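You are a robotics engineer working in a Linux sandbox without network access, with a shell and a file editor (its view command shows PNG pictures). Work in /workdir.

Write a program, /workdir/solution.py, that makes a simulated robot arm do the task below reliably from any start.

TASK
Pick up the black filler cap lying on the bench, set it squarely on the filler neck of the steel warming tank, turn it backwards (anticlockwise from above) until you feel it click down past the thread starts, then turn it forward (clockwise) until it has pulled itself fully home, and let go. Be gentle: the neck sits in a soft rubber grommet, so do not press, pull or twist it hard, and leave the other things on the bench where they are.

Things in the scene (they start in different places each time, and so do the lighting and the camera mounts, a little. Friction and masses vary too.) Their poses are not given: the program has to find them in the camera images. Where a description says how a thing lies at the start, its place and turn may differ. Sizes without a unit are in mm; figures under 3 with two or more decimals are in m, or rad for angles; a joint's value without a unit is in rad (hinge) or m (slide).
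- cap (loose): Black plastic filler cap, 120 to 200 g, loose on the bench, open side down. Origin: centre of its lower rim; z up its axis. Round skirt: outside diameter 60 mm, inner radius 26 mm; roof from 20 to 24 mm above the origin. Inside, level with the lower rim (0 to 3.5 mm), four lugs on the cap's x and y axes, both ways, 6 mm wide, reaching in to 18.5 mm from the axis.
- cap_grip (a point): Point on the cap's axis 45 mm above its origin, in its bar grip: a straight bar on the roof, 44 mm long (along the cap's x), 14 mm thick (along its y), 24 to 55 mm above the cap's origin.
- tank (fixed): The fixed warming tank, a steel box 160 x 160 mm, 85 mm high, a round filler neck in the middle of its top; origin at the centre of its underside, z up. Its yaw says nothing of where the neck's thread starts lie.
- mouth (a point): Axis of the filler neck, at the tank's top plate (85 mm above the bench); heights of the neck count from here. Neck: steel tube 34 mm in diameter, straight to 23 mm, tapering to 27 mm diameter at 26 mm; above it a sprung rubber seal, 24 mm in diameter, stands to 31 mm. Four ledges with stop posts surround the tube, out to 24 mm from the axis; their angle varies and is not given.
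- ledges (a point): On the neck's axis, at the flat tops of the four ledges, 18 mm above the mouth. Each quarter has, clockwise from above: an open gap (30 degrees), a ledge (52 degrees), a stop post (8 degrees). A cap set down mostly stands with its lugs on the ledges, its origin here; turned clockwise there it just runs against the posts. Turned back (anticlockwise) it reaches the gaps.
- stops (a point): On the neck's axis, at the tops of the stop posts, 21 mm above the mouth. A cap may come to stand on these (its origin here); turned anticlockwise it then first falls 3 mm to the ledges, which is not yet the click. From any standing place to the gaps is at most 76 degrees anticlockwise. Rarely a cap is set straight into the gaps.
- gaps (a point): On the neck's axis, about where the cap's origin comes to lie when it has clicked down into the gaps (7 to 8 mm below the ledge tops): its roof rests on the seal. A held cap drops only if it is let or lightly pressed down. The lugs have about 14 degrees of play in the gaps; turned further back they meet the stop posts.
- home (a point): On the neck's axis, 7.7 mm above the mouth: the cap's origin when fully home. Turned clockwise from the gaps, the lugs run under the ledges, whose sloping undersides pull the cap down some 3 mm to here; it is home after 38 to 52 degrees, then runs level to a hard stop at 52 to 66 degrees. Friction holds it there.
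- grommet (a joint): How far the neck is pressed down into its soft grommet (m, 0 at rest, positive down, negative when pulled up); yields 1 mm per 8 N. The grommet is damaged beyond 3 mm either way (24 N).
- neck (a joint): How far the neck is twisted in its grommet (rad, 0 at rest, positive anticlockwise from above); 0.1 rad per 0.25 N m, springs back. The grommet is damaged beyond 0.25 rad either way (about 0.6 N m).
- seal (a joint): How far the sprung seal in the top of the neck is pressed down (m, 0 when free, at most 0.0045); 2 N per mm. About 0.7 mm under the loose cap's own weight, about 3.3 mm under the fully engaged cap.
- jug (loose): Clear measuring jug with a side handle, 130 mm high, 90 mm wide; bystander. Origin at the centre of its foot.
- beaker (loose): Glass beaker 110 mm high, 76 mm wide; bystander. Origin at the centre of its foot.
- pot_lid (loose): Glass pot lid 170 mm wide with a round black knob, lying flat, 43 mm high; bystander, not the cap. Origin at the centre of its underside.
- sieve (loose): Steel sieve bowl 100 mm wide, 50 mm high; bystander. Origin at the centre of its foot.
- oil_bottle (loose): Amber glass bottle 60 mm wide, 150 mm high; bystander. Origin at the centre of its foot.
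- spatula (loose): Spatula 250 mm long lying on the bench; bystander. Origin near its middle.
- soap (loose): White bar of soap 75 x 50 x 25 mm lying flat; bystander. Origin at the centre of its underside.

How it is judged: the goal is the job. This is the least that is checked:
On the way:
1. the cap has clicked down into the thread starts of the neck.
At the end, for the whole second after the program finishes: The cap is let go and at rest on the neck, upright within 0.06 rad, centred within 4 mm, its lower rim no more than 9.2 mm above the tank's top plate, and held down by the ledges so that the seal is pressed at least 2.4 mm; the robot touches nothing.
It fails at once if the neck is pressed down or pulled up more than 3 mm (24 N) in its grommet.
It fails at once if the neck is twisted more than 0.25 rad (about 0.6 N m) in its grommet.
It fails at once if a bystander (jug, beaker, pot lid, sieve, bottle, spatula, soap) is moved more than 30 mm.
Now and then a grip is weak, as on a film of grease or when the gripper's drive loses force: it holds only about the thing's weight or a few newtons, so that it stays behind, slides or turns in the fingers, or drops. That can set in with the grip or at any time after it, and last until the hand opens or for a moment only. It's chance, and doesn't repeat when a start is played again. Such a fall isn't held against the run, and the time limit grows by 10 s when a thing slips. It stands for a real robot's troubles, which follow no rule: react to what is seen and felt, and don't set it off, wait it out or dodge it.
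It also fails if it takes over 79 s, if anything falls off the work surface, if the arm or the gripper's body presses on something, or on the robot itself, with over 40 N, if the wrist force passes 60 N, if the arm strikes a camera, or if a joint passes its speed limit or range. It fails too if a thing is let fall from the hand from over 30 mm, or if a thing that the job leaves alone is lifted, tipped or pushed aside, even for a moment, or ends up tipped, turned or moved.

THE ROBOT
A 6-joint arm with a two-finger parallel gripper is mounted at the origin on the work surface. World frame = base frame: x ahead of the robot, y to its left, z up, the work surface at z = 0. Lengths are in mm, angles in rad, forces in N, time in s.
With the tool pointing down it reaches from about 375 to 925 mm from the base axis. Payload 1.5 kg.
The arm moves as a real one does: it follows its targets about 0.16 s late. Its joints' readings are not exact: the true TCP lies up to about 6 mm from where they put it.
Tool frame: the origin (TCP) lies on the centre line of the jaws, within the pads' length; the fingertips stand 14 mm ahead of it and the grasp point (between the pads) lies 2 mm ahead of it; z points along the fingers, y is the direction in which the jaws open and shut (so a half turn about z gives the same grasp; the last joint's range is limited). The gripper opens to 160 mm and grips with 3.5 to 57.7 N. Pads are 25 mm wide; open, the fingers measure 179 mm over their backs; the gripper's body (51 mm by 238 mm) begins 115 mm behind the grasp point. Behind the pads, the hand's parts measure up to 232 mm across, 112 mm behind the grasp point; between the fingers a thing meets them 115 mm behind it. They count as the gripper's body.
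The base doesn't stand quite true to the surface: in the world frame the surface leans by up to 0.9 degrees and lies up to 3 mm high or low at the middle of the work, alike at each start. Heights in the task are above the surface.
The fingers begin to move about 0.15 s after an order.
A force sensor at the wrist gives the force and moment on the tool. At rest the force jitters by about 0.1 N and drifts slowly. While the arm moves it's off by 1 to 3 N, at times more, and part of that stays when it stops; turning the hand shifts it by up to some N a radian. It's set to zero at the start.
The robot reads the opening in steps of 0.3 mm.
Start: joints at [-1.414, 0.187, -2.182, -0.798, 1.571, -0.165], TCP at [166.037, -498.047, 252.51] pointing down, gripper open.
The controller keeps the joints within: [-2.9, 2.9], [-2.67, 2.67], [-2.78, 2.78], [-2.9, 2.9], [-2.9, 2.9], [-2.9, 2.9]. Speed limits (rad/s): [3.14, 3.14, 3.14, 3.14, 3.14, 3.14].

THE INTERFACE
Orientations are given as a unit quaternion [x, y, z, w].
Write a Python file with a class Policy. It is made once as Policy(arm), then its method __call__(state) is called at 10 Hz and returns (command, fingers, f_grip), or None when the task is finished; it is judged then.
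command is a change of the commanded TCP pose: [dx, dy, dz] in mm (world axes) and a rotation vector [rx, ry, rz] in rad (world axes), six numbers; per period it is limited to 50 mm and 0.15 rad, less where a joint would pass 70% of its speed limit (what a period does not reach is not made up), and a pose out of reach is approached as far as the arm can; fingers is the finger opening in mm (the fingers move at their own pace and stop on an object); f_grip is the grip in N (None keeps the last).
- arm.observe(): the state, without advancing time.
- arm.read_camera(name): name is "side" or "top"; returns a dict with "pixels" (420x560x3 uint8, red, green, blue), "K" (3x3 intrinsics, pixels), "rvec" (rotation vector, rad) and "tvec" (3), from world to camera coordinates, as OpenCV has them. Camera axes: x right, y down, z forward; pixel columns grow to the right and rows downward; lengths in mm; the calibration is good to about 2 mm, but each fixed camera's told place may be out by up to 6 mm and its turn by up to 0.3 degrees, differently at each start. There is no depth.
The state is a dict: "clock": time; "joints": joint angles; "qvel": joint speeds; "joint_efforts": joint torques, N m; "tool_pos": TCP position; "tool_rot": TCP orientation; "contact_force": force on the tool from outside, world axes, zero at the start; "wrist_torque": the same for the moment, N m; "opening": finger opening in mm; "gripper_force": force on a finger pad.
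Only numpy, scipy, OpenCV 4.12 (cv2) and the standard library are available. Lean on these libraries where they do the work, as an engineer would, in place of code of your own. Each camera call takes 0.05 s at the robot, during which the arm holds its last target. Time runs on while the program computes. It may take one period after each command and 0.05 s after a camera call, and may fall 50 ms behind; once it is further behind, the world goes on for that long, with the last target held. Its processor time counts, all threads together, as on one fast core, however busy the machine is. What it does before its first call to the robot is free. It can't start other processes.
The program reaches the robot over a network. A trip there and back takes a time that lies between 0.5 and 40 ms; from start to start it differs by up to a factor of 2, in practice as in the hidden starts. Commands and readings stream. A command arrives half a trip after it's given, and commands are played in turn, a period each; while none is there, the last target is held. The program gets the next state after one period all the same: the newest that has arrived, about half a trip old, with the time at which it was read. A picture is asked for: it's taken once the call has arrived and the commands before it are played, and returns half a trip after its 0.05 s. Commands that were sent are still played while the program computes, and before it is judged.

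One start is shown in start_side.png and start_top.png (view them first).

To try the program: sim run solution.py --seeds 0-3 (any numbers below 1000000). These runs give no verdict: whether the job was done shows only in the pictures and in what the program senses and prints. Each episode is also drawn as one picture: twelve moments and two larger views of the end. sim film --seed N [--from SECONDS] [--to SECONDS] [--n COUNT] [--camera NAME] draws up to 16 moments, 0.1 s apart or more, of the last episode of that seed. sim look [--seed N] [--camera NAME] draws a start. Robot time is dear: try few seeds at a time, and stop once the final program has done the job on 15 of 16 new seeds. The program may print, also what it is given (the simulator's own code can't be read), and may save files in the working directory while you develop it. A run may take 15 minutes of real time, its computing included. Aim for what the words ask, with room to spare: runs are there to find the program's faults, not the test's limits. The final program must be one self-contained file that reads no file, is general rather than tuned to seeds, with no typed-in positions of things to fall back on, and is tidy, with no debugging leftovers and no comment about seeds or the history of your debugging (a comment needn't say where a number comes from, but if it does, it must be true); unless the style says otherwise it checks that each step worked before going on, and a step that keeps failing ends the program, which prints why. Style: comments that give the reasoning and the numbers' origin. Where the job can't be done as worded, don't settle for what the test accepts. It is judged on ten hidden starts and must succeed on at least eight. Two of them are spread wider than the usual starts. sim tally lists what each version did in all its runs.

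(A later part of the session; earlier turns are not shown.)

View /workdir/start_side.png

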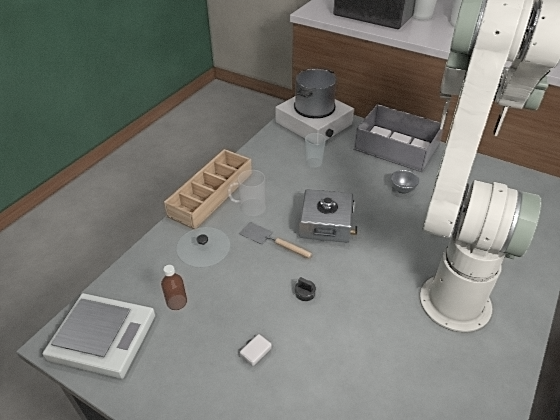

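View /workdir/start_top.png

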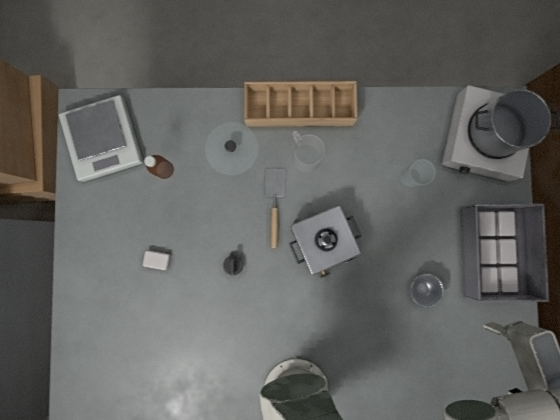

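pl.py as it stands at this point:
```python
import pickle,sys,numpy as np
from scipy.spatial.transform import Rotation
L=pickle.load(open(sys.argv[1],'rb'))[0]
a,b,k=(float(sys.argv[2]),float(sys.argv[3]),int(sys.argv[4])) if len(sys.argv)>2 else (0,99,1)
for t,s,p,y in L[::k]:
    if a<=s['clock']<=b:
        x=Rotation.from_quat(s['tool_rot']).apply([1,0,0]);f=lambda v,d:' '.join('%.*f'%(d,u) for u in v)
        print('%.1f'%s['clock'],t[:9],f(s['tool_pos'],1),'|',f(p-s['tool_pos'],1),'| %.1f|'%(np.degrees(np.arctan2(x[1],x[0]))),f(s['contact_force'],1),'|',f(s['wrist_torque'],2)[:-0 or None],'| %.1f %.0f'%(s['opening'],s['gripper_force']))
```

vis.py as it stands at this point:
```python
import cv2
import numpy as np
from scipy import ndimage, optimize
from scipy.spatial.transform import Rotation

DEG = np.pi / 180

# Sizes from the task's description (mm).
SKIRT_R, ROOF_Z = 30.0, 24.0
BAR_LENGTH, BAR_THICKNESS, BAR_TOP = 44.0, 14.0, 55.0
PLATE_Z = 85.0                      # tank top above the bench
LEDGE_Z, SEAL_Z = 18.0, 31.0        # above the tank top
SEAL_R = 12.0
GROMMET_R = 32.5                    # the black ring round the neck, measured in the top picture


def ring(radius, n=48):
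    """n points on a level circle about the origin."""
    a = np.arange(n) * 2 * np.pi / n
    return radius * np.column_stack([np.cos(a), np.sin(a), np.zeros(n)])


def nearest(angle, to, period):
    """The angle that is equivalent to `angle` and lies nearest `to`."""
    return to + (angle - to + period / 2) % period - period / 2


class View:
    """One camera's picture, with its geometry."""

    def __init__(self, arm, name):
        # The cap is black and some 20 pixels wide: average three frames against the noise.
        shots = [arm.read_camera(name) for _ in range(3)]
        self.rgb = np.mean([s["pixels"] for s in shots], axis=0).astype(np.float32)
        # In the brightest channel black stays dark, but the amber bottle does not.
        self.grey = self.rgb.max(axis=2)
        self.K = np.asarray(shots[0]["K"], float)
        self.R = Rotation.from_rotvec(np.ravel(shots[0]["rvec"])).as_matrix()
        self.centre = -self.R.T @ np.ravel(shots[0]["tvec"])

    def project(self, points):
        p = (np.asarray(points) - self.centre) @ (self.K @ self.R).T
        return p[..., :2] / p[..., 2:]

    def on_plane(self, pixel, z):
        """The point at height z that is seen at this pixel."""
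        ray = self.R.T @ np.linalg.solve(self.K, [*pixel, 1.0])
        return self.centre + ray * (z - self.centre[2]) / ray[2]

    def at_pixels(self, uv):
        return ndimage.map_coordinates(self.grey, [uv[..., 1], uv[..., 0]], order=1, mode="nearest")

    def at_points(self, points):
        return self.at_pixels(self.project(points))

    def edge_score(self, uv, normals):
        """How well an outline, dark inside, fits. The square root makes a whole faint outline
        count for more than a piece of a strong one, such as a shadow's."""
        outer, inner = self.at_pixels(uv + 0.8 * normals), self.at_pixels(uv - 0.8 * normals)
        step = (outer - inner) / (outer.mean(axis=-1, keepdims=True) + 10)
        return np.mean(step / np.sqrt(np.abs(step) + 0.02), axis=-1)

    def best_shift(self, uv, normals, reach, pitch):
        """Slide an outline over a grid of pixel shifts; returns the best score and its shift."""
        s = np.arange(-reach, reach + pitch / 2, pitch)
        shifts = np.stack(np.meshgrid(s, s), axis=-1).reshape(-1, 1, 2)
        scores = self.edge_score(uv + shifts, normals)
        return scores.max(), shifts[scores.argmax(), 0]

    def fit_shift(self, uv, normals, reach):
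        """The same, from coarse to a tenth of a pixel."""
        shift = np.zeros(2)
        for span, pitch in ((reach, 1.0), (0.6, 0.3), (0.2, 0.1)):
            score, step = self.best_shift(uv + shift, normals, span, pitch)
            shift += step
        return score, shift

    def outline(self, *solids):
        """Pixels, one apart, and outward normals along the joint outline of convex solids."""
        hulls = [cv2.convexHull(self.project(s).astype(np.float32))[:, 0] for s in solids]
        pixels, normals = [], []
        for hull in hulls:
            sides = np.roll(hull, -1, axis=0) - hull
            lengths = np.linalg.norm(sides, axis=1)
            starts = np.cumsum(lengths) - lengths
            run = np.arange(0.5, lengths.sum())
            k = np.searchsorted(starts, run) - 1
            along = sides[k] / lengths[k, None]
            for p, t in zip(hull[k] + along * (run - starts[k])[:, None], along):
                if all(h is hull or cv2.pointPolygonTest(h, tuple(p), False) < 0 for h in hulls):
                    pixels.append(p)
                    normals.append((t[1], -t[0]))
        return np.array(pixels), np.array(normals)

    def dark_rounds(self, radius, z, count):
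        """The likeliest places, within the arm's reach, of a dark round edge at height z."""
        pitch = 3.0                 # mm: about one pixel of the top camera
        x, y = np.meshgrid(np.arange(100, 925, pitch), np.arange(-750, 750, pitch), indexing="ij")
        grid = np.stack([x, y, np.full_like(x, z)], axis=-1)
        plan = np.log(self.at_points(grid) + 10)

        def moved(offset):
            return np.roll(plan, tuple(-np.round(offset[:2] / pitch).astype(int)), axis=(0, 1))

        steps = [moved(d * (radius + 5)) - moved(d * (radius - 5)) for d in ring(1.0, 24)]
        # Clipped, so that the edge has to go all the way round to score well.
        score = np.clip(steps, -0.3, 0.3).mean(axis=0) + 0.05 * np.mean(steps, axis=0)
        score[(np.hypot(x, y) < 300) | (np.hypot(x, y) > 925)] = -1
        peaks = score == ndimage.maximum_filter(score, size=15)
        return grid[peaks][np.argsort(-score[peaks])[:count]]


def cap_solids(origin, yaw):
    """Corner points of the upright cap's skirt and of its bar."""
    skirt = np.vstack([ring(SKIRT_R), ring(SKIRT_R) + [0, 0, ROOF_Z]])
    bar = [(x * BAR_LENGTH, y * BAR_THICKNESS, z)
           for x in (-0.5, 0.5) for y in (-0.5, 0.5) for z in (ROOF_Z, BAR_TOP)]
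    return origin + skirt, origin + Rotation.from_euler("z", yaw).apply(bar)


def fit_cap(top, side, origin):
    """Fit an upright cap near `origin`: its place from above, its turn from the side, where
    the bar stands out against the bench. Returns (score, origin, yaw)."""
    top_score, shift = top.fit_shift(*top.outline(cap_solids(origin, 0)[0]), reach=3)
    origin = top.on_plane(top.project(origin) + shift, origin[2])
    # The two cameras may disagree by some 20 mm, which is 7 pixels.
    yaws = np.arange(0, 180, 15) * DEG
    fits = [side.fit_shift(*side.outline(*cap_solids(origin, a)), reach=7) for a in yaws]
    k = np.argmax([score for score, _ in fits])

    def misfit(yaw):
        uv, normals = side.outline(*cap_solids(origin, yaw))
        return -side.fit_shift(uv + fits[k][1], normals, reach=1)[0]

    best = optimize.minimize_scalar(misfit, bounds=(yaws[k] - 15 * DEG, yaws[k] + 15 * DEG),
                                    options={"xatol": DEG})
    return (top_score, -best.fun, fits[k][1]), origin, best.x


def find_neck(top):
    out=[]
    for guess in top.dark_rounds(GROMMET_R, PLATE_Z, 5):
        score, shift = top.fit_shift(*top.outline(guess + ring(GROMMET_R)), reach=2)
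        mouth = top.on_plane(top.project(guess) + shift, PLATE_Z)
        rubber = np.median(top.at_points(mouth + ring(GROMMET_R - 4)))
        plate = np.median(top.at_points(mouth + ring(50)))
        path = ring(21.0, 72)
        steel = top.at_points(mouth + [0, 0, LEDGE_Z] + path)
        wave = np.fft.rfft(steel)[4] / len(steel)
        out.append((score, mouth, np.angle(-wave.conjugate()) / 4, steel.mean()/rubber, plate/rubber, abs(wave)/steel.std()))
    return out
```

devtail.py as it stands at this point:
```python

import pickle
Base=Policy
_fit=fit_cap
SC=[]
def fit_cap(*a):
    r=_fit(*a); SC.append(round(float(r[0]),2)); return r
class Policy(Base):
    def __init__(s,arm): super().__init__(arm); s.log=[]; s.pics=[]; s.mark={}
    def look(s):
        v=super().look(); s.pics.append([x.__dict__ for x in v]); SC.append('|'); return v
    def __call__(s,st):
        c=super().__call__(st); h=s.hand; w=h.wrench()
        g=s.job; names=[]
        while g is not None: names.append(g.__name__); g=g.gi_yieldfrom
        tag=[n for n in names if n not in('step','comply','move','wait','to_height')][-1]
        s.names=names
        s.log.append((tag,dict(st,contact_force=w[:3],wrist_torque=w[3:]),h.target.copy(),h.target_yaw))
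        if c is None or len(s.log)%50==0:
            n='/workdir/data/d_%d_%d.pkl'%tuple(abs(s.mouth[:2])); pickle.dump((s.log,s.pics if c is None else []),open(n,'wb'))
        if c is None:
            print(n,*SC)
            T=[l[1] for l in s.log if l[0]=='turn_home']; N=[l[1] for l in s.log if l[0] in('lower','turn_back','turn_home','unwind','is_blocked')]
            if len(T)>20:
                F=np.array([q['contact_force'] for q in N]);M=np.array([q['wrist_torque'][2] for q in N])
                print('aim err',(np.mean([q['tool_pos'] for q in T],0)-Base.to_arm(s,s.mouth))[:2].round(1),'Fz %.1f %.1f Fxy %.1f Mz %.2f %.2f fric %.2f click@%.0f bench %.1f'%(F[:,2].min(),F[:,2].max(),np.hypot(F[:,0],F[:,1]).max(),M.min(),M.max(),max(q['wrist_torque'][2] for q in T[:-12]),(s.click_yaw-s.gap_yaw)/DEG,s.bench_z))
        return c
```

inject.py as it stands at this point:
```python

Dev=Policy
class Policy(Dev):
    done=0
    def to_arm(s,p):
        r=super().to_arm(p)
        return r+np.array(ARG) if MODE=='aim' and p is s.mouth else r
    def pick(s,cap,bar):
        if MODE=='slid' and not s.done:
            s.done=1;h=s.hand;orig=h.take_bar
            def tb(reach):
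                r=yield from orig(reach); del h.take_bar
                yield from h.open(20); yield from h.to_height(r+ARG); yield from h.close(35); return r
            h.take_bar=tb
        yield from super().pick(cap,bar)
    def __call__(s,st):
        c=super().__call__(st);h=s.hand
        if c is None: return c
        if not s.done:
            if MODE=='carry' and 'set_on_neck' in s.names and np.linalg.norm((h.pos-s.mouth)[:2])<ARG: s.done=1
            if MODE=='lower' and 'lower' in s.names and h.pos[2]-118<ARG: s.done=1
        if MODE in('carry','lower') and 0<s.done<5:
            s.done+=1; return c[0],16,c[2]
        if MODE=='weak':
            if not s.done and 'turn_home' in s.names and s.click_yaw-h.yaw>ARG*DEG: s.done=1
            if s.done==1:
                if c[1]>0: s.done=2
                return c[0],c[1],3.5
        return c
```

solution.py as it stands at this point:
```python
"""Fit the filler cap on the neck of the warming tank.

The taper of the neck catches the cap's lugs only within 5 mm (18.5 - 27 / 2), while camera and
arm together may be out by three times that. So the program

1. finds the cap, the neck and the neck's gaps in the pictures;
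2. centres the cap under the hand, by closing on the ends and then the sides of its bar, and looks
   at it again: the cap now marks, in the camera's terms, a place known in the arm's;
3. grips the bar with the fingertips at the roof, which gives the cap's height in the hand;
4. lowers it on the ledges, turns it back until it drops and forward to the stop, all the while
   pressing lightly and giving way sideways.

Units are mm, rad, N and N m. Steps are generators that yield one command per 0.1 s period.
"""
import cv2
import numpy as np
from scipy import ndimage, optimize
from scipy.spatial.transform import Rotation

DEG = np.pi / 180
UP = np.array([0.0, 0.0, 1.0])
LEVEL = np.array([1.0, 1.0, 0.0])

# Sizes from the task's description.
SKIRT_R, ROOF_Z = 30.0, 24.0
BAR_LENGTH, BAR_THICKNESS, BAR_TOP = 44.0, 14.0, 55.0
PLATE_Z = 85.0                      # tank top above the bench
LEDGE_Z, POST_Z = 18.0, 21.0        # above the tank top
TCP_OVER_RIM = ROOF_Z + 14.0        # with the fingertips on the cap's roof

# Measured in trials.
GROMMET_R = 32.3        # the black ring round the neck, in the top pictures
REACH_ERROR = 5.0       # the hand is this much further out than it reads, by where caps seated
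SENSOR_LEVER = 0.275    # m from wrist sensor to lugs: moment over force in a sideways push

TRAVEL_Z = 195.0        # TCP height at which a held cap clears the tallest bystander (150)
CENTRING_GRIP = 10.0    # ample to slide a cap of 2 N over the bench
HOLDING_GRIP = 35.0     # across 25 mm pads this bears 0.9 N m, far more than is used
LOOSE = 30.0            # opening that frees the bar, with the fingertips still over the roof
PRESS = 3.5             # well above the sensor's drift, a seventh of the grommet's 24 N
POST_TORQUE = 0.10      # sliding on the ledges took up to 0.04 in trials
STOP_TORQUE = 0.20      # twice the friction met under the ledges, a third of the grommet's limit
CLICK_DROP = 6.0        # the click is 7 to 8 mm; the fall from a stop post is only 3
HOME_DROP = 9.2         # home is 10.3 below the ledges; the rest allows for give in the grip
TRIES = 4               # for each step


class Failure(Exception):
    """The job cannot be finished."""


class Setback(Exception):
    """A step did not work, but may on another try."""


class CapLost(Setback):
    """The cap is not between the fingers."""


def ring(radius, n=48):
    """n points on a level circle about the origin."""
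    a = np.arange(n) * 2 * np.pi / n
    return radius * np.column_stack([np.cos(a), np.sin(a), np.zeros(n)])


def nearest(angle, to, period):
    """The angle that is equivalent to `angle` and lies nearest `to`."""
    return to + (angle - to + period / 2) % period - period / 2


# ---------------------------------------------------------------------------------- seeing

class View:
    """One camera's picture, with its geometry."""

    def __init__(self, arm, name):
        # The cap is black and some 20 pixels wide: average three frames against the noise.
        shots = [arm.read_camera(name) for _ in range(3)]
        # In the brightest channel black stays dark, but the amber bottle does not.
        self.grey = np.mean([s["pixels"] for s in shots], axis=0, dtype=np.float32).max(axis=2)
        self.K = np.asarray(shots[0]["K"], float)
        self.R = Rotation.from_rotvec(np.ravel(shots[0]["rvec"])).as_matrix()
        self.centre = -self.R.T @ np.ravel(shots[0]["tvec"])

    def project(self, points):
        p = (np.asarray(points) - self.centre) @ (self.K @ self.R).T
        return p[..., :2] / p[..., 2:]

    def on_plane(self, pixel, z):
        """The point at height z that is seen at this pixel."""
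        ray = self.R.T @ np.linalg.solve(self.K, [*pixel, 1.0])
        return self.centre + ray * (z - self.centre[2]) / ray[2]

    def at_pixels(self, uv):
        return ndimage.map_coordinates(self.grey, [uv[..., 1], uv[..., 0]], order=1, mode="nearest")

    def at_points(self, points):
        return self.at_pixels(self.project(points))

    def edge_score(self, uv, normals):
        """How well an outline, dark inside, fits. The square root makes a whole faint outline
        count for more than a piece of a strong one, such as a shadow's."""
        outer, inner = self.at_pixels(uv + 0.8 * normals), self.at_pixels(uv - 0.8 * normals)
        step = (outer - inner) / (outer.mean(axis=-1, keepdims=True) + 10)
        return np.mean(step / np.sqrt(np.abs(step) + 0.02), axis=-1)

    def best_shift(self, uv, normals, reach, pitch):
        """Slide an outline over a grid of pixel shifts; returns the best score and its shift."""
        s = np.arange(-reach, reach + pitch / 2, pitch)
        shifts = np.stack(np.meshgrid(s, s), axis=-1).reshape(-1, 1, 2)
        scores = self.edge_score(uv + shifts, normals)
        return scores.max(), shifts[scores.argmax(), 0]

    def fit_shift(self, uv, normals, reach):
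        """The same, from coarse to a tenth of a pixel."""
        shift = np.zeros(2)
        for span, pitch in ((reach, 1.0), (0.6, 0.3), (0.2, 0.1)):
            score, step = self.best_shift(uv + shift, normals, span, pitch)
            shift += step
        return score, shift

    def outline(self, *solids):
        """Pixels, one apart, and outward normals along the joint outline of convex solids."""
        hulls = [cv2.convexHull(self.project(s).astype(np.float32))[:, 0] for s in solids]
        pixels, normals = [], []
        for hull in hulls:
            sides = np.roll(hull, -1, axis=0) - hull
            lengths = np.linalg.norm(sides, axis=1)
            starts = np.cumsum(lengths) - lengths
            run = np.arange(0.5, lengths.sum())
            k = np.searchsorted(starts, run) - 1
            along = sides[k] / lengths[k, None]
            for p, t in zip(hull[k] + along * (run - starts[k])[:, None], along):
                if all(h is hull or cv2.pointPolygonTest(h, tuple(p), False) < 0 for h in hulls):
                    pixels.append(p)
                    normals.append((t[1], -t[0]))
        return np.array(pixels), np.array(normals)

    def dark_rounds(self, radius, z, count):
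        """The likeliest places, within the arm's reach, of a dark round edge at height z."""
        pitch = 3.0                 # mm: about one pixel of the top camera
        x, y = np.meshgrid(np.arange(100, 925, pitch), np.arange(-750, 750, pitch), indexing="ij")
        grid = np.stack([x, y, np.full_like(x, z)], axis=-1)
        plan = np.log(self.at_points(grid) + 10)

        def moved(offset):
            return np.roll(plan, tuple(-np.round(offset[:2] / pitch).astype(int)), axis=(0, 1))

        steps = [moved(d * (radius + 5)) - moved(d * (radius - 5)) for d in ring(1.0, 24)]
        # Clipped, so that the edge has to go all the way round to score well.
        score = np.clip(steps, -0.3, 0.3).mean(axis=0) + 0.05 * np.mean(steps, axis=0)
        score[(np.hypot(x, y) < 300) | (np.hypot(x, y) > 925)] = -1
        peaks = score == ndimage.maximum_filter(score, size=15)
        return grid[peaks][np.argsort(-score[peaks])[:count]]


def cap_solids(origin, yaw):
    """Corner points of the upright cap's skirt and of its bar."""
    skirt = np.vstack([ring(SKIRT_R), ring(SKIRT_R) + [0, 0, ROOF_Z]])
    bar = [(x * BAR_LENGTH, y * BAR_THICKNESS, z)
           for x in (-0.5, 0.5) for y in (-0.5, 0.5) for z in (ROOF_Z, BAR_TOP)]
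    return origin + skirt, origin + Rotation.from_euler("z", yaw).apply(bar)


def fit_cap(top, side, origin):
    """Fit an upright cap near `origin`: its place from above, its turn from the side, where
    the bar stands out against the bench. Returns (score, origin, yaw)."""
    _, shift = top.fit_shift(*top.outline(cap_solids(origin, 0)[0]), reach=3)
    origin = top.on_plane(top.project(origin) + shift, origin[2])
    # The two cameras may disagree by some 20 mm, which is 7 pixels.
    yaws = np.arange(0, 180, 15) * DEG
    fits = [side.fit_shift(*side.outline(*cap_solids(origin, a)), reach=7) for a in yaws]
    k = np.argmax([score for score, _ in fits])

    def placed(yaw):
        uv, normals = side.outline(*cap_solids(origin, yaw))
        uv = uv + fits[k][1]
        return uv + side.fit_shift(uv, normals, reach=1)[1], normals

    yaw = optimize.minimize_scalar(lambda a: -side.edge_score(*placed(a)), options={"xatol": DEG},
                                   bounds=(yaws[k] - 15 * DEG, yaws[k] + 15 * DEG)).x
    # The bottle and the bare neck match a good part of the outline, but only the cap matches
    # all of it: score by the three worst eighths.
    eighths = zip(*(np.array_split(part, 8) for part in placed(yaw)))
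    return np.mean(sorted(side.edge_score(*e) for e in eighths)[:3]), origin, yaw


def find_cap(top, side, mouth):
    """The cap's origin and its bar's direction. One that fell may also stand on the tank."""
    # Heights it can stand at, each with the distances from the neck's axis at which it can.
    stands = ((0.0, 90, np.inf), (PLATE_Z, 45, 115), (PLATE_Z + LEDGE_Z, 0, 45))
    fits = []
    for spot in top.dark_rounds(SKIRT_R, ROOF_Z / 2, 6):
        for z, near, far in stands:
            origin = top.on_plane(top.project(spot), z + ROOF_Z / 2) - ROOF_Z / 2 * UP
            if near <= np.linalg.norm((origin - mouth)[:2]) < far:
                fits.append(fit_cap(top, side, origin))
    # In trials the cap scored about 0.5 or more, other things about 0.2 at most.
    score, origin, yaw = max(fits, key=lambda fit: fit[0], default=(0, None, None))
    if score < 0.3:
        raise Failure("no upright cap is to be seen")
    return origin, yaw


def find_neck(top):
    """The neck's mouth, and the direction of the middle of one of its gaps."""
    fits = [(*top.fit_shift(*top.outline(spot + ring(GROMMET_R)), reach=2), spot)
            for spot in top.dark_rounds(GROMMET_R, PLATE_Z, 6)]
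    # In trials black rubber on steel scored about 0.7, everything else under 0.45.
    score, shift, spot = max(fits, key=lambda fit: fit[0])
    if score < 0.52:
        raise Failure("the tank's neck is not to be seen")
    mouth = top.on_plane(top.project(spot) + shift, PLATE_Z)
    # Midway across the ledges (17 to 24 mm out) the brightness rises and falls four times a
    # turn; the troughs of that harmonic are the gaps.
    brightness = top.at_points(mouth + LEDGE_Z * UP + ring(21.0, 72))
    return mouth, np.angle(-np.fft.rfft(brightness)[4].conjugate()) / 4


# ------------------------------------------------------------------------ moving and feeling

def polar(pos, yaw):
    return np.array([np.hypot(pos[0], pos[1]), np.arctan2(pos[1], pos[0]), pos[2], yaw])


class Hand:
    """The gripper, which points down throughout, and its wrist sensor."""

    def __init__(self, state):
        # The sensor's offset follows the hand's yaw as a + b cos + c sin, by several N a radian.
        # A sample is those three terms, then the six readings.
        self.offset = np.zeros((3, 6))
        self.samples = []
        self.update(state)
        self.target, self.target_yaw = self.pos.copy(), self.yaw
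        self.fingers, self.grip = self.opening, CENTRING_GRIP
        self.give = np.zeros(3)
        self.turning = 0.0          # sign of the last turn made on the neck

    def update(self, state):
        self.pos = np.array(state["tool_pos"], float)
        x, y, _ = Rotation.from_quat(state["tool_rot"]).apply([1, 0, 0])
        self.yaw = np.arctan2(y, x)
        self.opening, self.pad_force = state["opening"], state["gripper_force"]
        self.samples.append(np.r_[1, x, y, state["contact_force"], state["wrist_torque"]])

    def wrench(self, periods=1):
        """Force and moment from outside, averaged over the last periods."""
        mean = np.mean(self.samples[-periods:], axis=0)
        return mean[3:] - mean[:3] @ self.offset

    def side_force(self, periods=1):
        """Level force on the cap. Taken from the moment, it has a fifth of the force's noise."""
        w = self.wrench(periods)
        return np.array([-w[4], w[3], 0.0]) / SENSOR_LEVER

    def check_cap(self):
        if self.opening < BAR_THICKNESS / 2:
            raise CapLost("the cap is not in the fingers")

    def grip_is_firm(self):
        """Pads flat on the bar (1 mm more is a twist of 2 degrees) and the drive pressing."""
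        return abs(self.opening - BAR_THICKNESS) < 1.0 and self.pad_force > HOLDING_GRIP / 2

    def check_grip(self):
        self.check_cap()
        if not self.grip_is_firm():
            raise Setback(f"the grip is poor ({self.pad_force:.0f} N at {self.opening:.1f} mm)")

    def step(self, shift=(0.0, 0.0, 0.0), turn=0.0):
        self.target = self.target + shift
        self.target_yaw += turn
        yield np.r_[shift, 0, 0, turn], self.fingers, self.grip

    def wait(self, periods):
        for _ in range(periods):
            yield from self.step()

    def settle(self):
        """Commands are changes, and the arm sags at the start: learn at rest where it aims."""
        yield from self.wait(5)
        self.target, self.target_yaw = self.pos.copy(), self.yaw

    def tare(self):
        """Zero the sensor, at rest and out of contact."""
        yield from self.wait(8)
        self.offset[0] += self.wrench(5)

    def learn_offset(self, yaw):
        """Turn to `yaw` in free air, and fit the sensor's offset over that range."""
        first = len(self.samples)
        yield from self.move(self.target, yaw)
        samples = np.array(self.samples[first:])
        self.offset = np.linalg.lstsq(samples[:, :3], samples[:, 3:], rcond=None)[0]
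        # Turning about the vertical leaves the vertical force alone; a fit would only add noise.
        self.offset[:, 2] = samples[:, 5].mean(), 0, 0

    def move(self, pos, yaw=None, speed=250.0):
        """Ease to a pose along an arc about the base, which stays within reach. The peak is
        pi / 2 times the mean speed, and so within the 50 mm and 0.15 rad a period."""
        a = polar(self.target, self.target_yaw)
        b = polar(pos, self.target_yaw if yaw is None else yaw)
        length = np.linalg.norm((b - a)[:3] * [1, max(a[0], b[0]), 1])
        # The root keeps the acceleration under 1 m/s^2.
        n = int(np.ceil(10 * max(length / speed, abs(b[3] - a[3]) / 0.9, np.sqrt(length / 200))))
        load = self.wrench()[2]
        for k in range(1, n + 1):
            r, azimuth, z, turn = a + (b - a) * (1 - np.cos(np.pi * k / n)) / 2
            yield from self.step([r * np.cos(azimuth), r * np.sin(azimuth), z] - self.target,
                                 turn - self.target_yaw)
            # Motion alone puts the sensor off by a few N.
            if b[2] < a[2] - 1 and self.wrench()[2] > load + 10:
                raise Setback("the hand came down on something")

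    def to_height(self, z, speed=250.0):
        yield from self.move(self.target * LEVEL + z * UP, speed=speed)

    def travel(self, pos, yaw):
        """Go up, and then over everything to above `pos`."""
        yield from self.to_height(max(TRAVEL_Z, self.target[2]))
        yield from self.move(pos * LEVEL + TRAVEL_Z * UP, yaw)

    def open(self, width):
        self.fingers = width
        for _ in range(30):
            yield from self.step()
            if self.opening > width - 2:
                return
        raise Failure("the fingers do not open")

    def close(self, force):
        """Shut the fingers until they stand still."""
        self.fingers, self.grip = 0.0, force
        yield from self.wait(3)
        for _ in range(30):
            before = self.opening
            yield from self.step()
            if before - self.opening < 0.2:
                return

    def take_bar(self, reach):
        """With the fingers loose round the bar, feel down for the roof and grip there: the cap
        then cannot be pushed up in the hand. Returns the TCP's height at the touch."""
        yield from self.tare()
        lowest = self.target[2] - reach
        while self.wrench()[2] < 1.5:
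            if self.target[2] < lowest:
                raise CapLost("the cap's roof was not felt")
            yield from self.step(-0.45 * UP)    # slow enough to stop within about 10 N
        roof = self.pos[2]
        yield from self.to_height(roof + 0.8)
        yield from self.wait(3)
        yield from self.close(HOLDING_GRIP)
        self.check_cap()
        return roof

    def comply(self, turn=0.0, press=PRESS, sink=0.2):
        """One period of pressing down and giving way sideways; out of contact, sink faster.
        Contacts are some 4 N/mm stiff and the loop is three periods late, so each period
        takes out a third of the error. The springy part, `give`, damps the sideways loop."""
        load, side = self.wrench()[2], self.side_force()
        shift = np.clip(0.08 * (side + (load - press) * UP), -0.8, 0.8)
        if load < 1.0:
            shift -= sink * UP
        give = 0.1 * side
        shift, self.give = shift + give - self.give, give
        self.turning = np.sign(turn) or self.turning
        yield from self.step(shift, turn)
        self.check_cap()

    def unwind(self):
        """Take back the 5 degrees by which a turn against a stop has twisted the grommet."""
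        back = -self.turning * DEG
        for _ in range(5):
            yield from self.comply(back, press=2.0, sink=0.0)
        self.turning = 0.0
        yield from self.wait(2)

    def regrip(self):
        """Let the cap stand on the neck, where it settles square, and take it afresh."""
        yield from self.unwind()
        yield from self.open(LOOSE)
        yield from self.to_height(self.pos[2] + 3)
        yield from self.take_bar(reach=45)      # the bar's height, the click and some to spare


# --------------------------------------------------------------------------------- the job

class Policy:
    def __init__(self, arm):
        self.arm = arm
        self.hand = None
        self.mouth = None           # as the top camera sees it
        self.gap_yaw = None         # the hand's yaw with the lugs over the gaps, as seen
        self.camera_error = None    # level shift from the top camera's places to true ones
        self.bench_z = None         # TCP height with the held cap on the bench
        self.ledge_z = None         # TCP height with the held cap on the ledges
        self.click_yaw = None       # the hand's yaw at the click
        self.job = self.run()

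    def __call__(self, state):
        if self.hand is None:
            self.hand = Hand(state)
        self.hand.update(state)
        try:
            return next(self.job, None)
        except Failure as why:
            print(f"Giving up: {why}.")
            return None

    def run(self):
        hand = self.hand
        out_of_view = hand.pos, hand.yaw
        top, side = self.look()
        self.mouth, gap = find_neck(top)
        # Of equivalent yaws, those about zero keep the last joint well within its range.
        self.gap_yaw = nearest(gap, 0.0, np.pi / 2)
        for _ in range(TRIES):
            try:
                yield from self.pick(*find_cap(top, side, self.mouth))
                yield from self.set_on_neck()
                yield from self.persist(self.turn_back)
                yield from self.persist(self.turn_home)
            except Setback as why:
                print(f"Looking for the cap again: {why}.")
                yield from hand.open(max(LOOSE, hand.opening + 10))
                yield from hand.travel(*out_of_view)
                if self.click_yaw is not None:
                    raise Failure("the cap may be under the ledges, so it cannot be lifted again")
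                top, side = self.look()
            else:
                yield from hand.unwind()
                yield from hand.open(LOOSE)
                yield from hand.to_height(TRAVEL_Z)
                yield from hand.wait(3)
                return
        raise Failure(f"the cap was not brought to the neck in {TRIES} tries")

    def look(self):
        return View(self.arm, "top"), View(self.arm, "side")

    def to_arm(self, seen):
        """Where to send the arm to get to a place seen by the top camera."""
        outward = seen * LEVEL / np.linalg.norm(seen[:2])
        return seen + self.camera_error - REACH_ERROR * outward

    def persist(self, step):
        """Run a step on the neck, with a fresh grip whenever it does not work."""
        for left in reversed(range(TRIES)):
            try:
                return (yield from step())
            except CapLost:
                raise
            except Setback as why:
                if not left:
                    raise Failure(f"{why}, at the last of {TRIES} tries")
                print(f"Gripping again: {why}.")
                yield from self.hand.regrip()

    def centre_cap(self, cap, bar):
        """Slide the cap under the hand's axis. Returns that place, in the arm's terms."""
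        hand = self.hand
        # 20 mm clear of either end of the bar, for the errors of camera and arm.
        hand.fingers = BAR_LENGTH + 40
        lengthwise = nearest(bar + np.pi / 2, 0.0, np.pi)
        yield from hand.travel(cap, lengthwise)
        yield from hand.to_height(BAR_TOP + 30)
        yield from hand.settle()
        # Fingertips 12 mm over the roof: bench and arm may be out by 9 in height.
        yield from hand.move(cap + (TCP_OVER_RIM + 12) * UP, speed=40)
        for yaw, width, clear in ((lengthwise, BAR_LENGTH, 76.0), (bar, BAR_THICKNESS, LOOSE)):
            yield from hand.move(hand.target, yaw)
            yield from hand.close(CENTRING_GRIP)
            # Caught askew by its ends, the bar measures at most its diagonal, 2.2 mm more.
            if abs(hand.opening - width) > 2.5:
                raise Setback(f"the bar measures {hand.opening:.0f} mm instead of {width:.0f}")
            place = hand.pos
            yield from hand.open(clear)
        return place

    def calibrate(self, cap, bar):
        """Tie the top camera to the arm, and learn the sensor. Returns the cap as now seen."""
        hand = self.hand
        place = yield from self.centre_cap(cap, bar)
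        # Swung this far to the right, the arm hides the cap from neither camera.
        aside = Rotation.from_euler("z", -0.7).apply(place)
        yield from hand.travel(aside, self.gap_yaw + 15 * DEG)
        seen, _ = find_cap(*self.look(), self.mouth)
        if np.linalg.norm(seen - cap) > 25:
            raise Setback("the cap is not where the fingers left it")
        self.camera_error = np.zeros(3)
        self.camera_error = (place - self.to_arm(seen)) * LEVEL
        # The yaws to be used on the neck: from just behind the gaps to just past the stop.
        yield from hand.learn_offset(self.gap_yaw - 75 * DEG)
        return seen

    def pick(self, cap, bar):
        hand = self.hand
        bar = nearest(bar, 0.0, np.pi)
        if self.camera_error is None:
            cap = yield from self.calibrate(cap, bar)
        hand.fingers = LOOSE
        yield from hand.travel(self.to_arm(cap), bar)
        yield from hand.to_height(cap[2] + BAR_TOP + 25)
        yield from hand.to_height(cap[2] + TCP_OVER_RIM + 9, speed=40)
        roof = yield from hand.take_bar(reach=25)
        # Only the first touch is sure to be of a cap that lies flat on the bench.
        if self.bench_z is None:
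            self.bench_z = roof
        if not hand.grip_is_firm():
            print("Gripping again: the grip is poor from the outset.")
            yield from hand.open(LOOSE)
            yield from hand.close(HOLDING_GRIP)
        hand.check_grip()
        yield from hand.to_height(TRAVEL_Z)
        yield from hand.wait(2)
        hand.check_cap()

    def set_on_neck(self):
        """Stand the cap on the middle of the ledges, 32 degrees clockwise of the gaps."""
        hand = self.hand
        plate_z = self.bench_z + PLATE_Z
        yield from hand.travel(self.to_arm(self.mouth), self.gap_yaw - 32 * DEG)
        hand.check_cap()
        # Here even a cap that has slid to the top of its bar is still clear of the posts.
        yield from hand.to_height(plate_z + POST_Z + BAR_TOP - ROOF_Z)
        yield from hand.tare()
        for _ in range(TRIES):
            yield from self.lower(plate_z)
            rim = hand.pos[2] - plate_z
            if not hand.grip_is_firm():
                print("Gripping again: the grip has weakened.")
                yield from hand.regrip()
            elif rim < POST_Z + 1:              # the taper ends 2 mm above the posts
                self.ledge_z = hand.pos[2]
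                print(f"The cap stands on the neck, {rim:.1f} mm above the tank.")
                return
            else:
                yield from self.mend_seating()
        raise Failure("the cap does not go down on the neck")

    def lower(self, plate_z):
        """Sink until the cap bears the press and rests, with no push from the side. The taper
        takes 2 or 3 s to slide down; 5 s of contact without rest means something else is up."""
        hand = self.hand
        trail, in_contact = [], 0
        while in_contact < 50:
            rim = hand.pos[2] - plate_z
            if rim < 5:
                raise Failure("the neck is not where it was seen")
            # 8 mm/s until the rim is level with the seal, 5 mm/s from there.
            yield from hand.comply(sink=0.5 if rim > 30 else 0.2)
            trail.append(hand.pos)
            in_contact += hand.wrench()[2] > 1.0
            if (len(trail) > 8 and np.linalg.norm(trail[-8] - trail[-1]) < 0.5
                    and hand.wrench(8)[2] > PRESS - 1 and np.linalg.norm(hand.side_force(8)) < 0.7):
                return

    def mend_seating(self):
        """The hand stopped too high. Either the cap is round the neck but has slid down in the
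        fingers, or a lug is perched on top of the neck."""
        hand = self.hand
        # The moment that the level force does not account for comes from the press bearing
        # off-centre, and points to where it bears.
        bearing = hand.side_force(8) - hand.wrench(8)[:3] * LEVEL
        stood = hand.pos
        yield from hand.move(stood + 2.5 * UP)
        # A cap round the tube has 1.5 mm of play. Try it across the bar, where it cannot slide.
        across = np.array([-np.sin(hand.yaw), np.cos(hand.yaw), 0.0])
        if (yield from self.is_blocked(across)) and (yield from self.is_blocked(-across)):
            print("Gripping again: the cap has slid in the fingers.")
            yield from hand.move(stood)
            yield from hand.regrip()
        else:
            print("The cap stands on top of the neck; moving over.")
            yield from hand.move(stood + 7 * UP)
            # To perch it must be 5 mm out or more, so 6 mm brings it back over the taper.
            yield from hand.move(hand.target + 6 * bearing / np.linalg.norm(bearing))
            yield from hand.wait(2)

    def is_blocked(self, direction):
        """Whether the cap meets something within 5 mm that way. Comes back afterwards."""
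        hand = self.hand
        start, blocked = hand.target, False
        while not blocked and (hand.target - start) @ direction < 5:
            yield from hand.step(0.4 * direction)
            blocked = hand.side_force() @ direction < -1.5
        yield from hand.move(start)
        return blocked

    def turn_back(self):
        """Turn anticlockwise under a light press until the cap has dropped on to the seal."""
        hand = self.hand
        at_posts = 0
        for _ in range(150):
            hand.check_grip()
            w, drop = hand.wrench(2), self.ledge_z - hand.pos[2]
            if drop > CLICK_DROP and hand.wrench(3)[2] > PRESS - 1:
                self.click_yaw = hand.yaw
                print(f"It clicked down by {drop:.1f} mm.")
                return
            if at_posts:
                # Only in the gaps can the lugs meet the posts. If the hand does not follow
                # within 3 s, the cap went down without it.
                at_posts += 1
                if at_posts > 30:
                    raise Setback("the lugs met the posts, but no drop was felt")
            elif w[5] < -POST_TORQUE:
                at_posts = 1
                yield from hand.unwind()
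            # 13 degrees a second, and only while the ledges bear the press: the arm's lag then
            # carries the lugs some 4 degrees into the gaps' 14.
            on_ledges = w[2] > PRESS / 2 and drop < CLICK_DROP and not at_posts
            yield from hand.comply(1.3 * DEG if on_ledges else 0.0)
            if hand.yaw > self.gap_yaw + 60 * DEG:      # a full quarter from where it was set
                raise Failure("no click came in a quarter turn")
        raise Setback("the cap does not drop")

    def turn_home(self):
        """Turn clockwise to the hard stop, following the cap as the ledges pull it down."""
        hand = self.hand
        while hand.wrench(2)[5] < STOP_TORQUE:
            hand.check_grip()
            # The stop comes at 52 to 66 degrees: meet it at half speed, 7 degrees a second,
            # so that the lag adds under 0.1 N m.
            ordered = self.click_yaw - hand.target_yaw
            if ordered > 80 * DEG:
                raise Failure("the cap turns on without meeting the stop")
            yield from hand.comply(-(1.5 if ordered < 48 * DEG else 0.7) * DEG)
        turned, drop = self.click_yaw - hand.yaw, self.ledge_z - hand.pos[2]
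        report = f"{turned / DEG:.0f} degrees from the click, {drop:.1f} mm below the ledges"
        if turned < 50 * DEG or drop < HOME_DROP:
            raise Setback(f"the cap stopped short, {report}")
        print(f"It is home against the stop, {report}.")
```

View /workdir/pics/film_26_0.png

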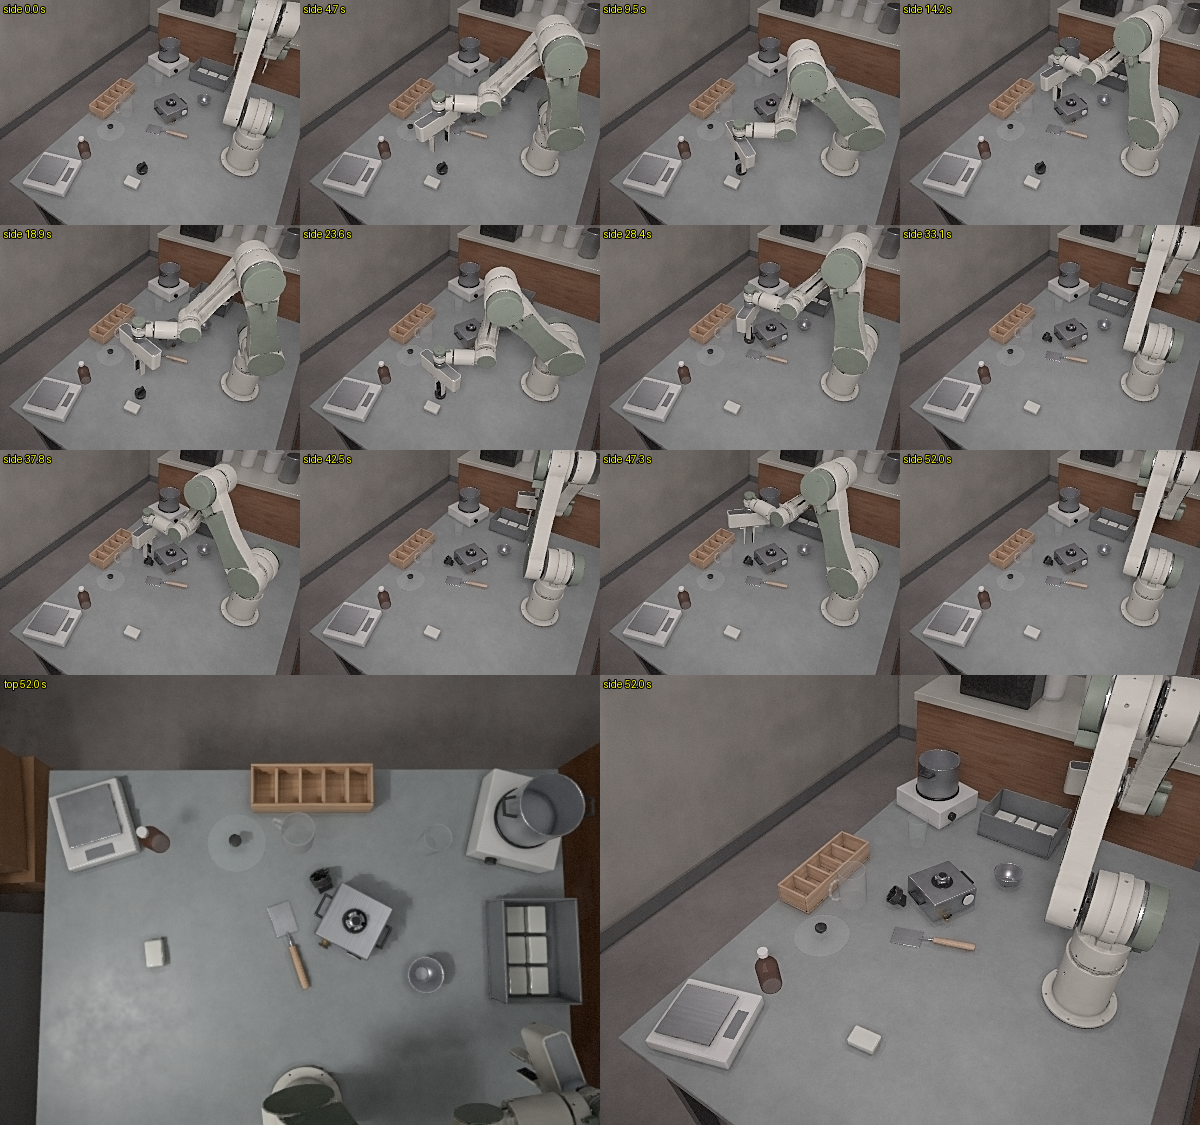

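```bash
cd /workdir; python3 pl.py data/d_496_150.pkl 21.5 26.5 2
python3 - <<'E'
s=open('solution.py').read()
def rep(a,b):
    global s
    assert s.count(a)==1,a
    s=s.replace(a,b)
def between(a,b,new):
    global s
    i=s.index(a);j=s.index(b,i);s=s[:i]+new+s[j:]
rep("Returns (score, origin, yaw).","Returns both views' scores, origin and yaw.")
rep("_, shift = top.fit_shift","top_score, shift = top.fit_shift")
rep("    return np.mean(sorted(side.edge_score(*e) for e in eighths)[:3]), origin, yaw","    side_score = np.mean(sorted(side.edge_score(*e) for e in eighths)[:3])\n    return top_score, side_score, origin, yaw")
between("    # In trials the cap scored","def find_neck",'''    # In trials an upright cap scored 0.47 or more in each view. From the side, other things and
    # a toppled cap scored 0.31 at most.
    fits = [fit for fit in fits if min(fit[:2]) > 0.36]
    if not fits:
        raise Failure("no upright cap is to be seen")
    # A place just beside the cap passes in the side view too, so the top view has the last word.
    return max(fits, key=lambda fit: fit[0])[2:]


''')
rep("load + 10:","load + 7:")
between("    def take_bar","    def comply",'''    def feel_down(self, reach, speed):
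        """Go down until something is touched, or for `reach`; returns whether it was."""
        lowest = self.target[2] - reach
        while self.wrench()[2] < 1.5 and self.target[2] > lowest:
            yield from self.step(-0.1 * speed * UP)
        return self.target[2] > lowest

    def take_bar(self, reach):
        """With the fingers loose round the bar, feel down for the roof and grip there: the cap
        then cannot be pushed up in the hand. Returns the TCP's height at the touch."""
        yield from self.tare()
        # Slow enough to stop within about 10 N.
        if not (yield from self.feel_down(reach, speed=4.5)):
            raise CapLost("the cap's roof was not felt")
        roof = self.pos[2]
        yield from self.to_height(roof + 0.8)
        yield from self.wait(3)
        yield from self.close(HOLDING_GRIP)
        self.check_cap()
        return roof

''')
rep('"""Let the cap stand on the neck, where it settles square, and take it afresh."""','"""Let go of the standing cap, so that it settles square, and take it afresh."""')
between("        yield from hand.to_height(cap[2] + BAR_TOP + 25)","    def set_on_neck",'''        yield from hand.to_height(cap[2] + BAR_TOP + 25)
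        # Slowly, as the fingers pass the bar with only 8 mm to spare.
        yield from hand.to_height(cap[2] + TCP_OVER_RIM + 9, speed=18)
        roof = yield from hand.take_bar(reach=25)
        # Only the first touch is sure to be of a cap that lies flat on the bench.
        if self.bench_z is None:
            self.bench_z = roof
        yield from self.persist(self.lift)

    def lift(self):
        """Lift the cap, and put it back if the grip is not fit to carry it over the bench."""
        hand = self.hand
        hand.check_grip()
        stood = hand.target[2]
        yield from hand.to_height(TRAVEL_Z)
        yield from hand.wait(2)
        hand.check_cap()
        if not hand.grip_is_firm():
            # It may hang lower by now, by up to the height of its bar.
            yield from hand.to_height(stood + BAR_TOP - ROOF_Z)
            yield from hand.wait(4)
            yield from hand.feel_down(BAR_TOP - ROOF_Z, speed=10)
            raise Setback("the grip weakened during the lift")

''')
between("        for _ in range(TRIES):\n            yield from self.lower","    def lower",'''        # To perch, the cap must be 5 mm out or more along a lug's direction. Should it, try
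        # 6 mm towards each of the four in turn.
        others = list(hand.target + Rotation.from_euler("z", hand.yaw).apply(ring(6.0, 4)))
        for _ in range(TRIES + len(others)):
            yield from self.lower(plate_z)
            stood = hand.pos[2]
            if not hand.grip_is_firm():
                print("Gripping again: the grip has weakened.")
                yield from hand.regrip()
            elif stood - plate_z < POST_Z + 1:      # the taper ends 2 mm above the posts
                self.ledge_z = stood
                print(f"The cap stands on the neck, {stood - plate_z:.1f} mm above the tank.")
                return
            elif (yield from self.is_round_neck()):
                # The cap is down though the hand is not.
                print("Gripping again: the cap has slid in the fingers.")
                yield from hand.to_height(stood)
                yield from hand.regrip()
            elif others:
                print("Moving over: the cap is perched on top of the neck.")
                yield from hand.to_height(stood + 7)
                yield from hand.move(others.pop() * LEVEL + (stood + 7) * UP)
                yield from hand.wait(2)
            else:
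                break
        raise Failure("the cap does not go down on the neck")

''')
between("    def mend_seating","    def turn_back",'''    def is_round_neck(self):
        """Round the tube the cap has 3 mm of play, and on top of it far more. Ease the press and
        try 5 mm both ways across the bar, where the cap cannot slide in the fingers."""
        hand = self.hand
        middle = hand.pos + 2.5 * UP
        across = np.array([-np.sin(hand.yaw), np.cos(hand.yaw), 0.0])
        yield from hand.move(middle)
        for way in (across, -across):
            blocked = False
            while not blocked and (hand.target - middle) @ way < 5:
                yield from hand.step(0.4 * way)
                blocked = hand.side_force() @ way < -1.5
            yield from hand.move(middle)
            if not blocked:
                return False
        return True

''')
rep('"""Run a step on the neck, with a fresh grip whenever it does not work."""','"""Run a step with the cap in hand, gripping afresh whenever it does not work."""')
open('solution.py','w').write(s)
s=open('devtail.py').read()
rep("SC.append(round(float(r[0]),2)); return r","\n    if r[1]>.22: SC.append('%.2f/%.2f'%r[:2])\n    return r"); rep("'is_blocked'","'is_round_neck'")
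open('devtail.py','w').write(s)
s=open('inject.py').read()
rep("            if s.done==1:","            if not s.done and ARG<0 and 'lift' in s.names and h.pos[2]>60: s.done=1\n            if s.done==1:")
open('inject.py','w').write(s)
E
cat solution.py devtail.py > dev.py
cat > v6.py <<'E'
import glob
from dev import *
def V(d): v=View.__new__(View);v.__dict__=d;return v
for f in sorted(glob.glob('data/d_*.pkl')):
    P=pickle.load(open(f,'rb'))[1];m=find_neck(V(P[0][0]))[0];o=[]
    for t,s in P:
        SC.clear()
        try: r=find_cap(V(t),V(s),m)[0].round(1)
        except Failure: r=None
        o+=[r,*SC]
    print(f,*o)
E
python3 v6.py
```

```text
21.6 take_bar 440.8 128.7 33.3 | 0.2 -0.0 0.8 | -3.5| -0.4 0.3 1.5 | -0.03 0.00 0.01 | 29.9 1
21.9 close 440.5 128.7 33.4 | 0.5 -0.0 0.7 | -3.5| -0.3 0.0 0.2 | -0.02 0.01 0.00 | 29.9 0
22.1 close 440.6 128.8 33.7 | 0.4 -0.0 0.5 | -3.5| -0.3 0.4 -0.0 | 0.00 0.01 0.00 | 25.4 0
22.2 open 440.7 128.7 33.8 | 0.3 0.0 0.3 | -3.5| 0.2 -0.0 0.0 | -0.06 -0.04 0.00 | 14.0 35
22.4 open 440.7 128.8 33.8 | 0.3 -0.0 0.3 | -3.5| 0.1 -0.1 0.0 | -0.00 0.00 0.01 | 17.2 0
22.6 tb 440.5 128.7 33.8 | 0.5 -0.0 8.8 | -3.5| 0.1 -0.1 -0.0 | -0.01 -0.01 -0.00 | 20.0 0
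22.9 close 440.2 128.7 39.6 | 0.7 -0.0 5.8 | -3.5| 0.3 -0.4 0.2 | 0.01 0.01 0.01 | 20.0 0
23.1 close 441.1 128.8 45.4 | -0.1 -0.1 -0.0 | -3.5| -0.6 -0.0 0.2 | -0.01 0.01 -0.00 | 15.6 0
23.2 pick 441.0 128.8 45.4 | -0.0 -0.0 4.5 | -3.5| 0.1 0.1 2.9 | -0.08 -0.06 0.00 | 14.0 35
23.4 pick 438.7 128.7 46.6 | 2.3 0.0 36.2 | -3.5| 0.2 0.7 -1.5 | 0.04 -0.01 0.01 | 14.0 5
23.6 pick 438.6 128.6 71.9 | 2.4 0.1 61.2 | -3.5| -1.0 0.8 -1.0 | -0.03 -0.02 0.00 | 4.8 0
23.9 pick 438.3 128.6 118.7 | 2.6 0.1 58.8 | -3.5| -0.7 0.7 0.1 | -0.02 -0.01 0.01 | 0.3 0
24.1 pick 439.1 128.7 166.3 | 1.9 -0.0 28.7 | -3.5| 0.5 -0.2 -0.1 | -0.03 0.03 0.01 | 0.3 0
24.2 pick 438.9 128.7 191.9 | 2.1 0.0 3.1 | -3.5| -0.4 -0.7 0.6 | -0.03 0.01 0.01 | 0.3 0
24.4 open 438.4 128.6 193.5 | 2.5 0.1 1.5 | -3.5| -0.5 0.1 0.1 | -0.02 0.03 0.01 | 0.3 0
24.6 open 439.6 128.8 193.9 | 1.4 -0.0 1.1 | -3.5| -0.5 -0.2 0.1 | -0.01 -0.00 -0.01 | 22.3 0
24.9 travel 440.1 128.8 194.2 | 3.2 -6.0 0.8 | -3.5| -0.7 -0.2 -0.4 | -0.01 0.01 -0.00 | 29.9 0
25.1 travel 441.9 124.8 194.6 | 7.7 -19.9 0.4 | -3.9| -0.6 0.7 -0.4 | 0.05 0.02 0.00 | 29.9 0
25.2 travel 447.6 109.4 194.6 | 10.8 -34.3 0.4 | -5.5| 0.0 -0.1 0.1 | 0.04 0.01 0.01 | 29.9 0
25.4 travel 455.9 82.3 194.6 | 11.0 -48.5 0.4 | -8.2| -1.7 0.8 -0.1 | 0.05 -0.01 0.00 | 29.9 0
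25.6 travel 464.7 44.0 194.6 | 7.7 -61.8 0.4 | -12.0| -0.6 0.9 0.0 | 0.04 -0.01 0.02 | 29.9 0
25.9 travel 471.1 -5.1 194.5 | 0.5 -72.9 0.5 | -16.6| -0.6 1.1 0.0 | 0.05 -0.00 0.01 | 29.9 0
26.1 travel 472.0 -63.1 194.5 | -10.1 -80.5 0.5 | -22.0| -0.3 0.2 -0.5 | 0.02 -0.03 -0.00 | 29.9 0
26.2 travel 464.6 -127.5 194.4 | -22.8 -83.5 0.6 | -28.0| 0.3 -0.5 0.0 | 0.01 -0.02 0.00 | 29.9 0
26.4 travel 447.2 -194.7 194.4 | -35.6 -81.6 0.6 | -34.4| -0.6 -1.1 2.4 | -0.01 -0.04 0.02 | 29.9 0
data/d_418_169.pkl [493.3 147.3   0. ] 0.58/0.63 [501.7 147.6   0. ] 0.57/0.58 0.37/0.59
data/d_433_167.pkl [468.1 210.9   0. ] 0.52/0.63 [471.4 210.6   0. ] 0.51/0.60
data/d_496_150.pkl [441.5 128.7   0. ] 0.60/0.54 [439.3 128.7   0. ] 0.61/0.56 [438.7 128.4   0. ] 0.60/0.55
data/d_504_128.pkl [421.  333.3   0. ] 0.52/0.62 [430.6 336.    0. ] 0.51/0.63 None 0.52/0.31 None 0.52/0.30 None 0.50/0.29
data/d_530_129.pkl [556.3 191.4   0. ] 0.57/0.62 [560.5 189.5   0. ] 0.58/0.63
data/d_531_160.pkl [472.  288.3   0. ] 0.52/0.47 [477.1 291.    0. ] 0.52/0.47
data/d_533_131.pkl [449.8 134.7   0. ] 0.58/0.55 [453.1 131.1   0. ] 0.63/0.59
data/d_547_52.pkl [457.5 196.8   0. ] 0.55/0.64 [461.4 197.7   0. ] 0.52/0.64
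data/d_556_279.pkl [513.1 135.5   0. ] 0.56/0.63 0.29/0.27 0.28/0.27 [517.3 131.7   0. ] 0.57/0.62
data/d_600_113.pkl [610.3  93.    0. ] 0.56/0.55 [612.7  95.4   0. ] 0.59/0.61 0.23/0.23
data/d_657_175.pkl [483.  133.5   0. ] 0.55/0.61 [494.5 135.7   0. ] 0.58/0.62
```

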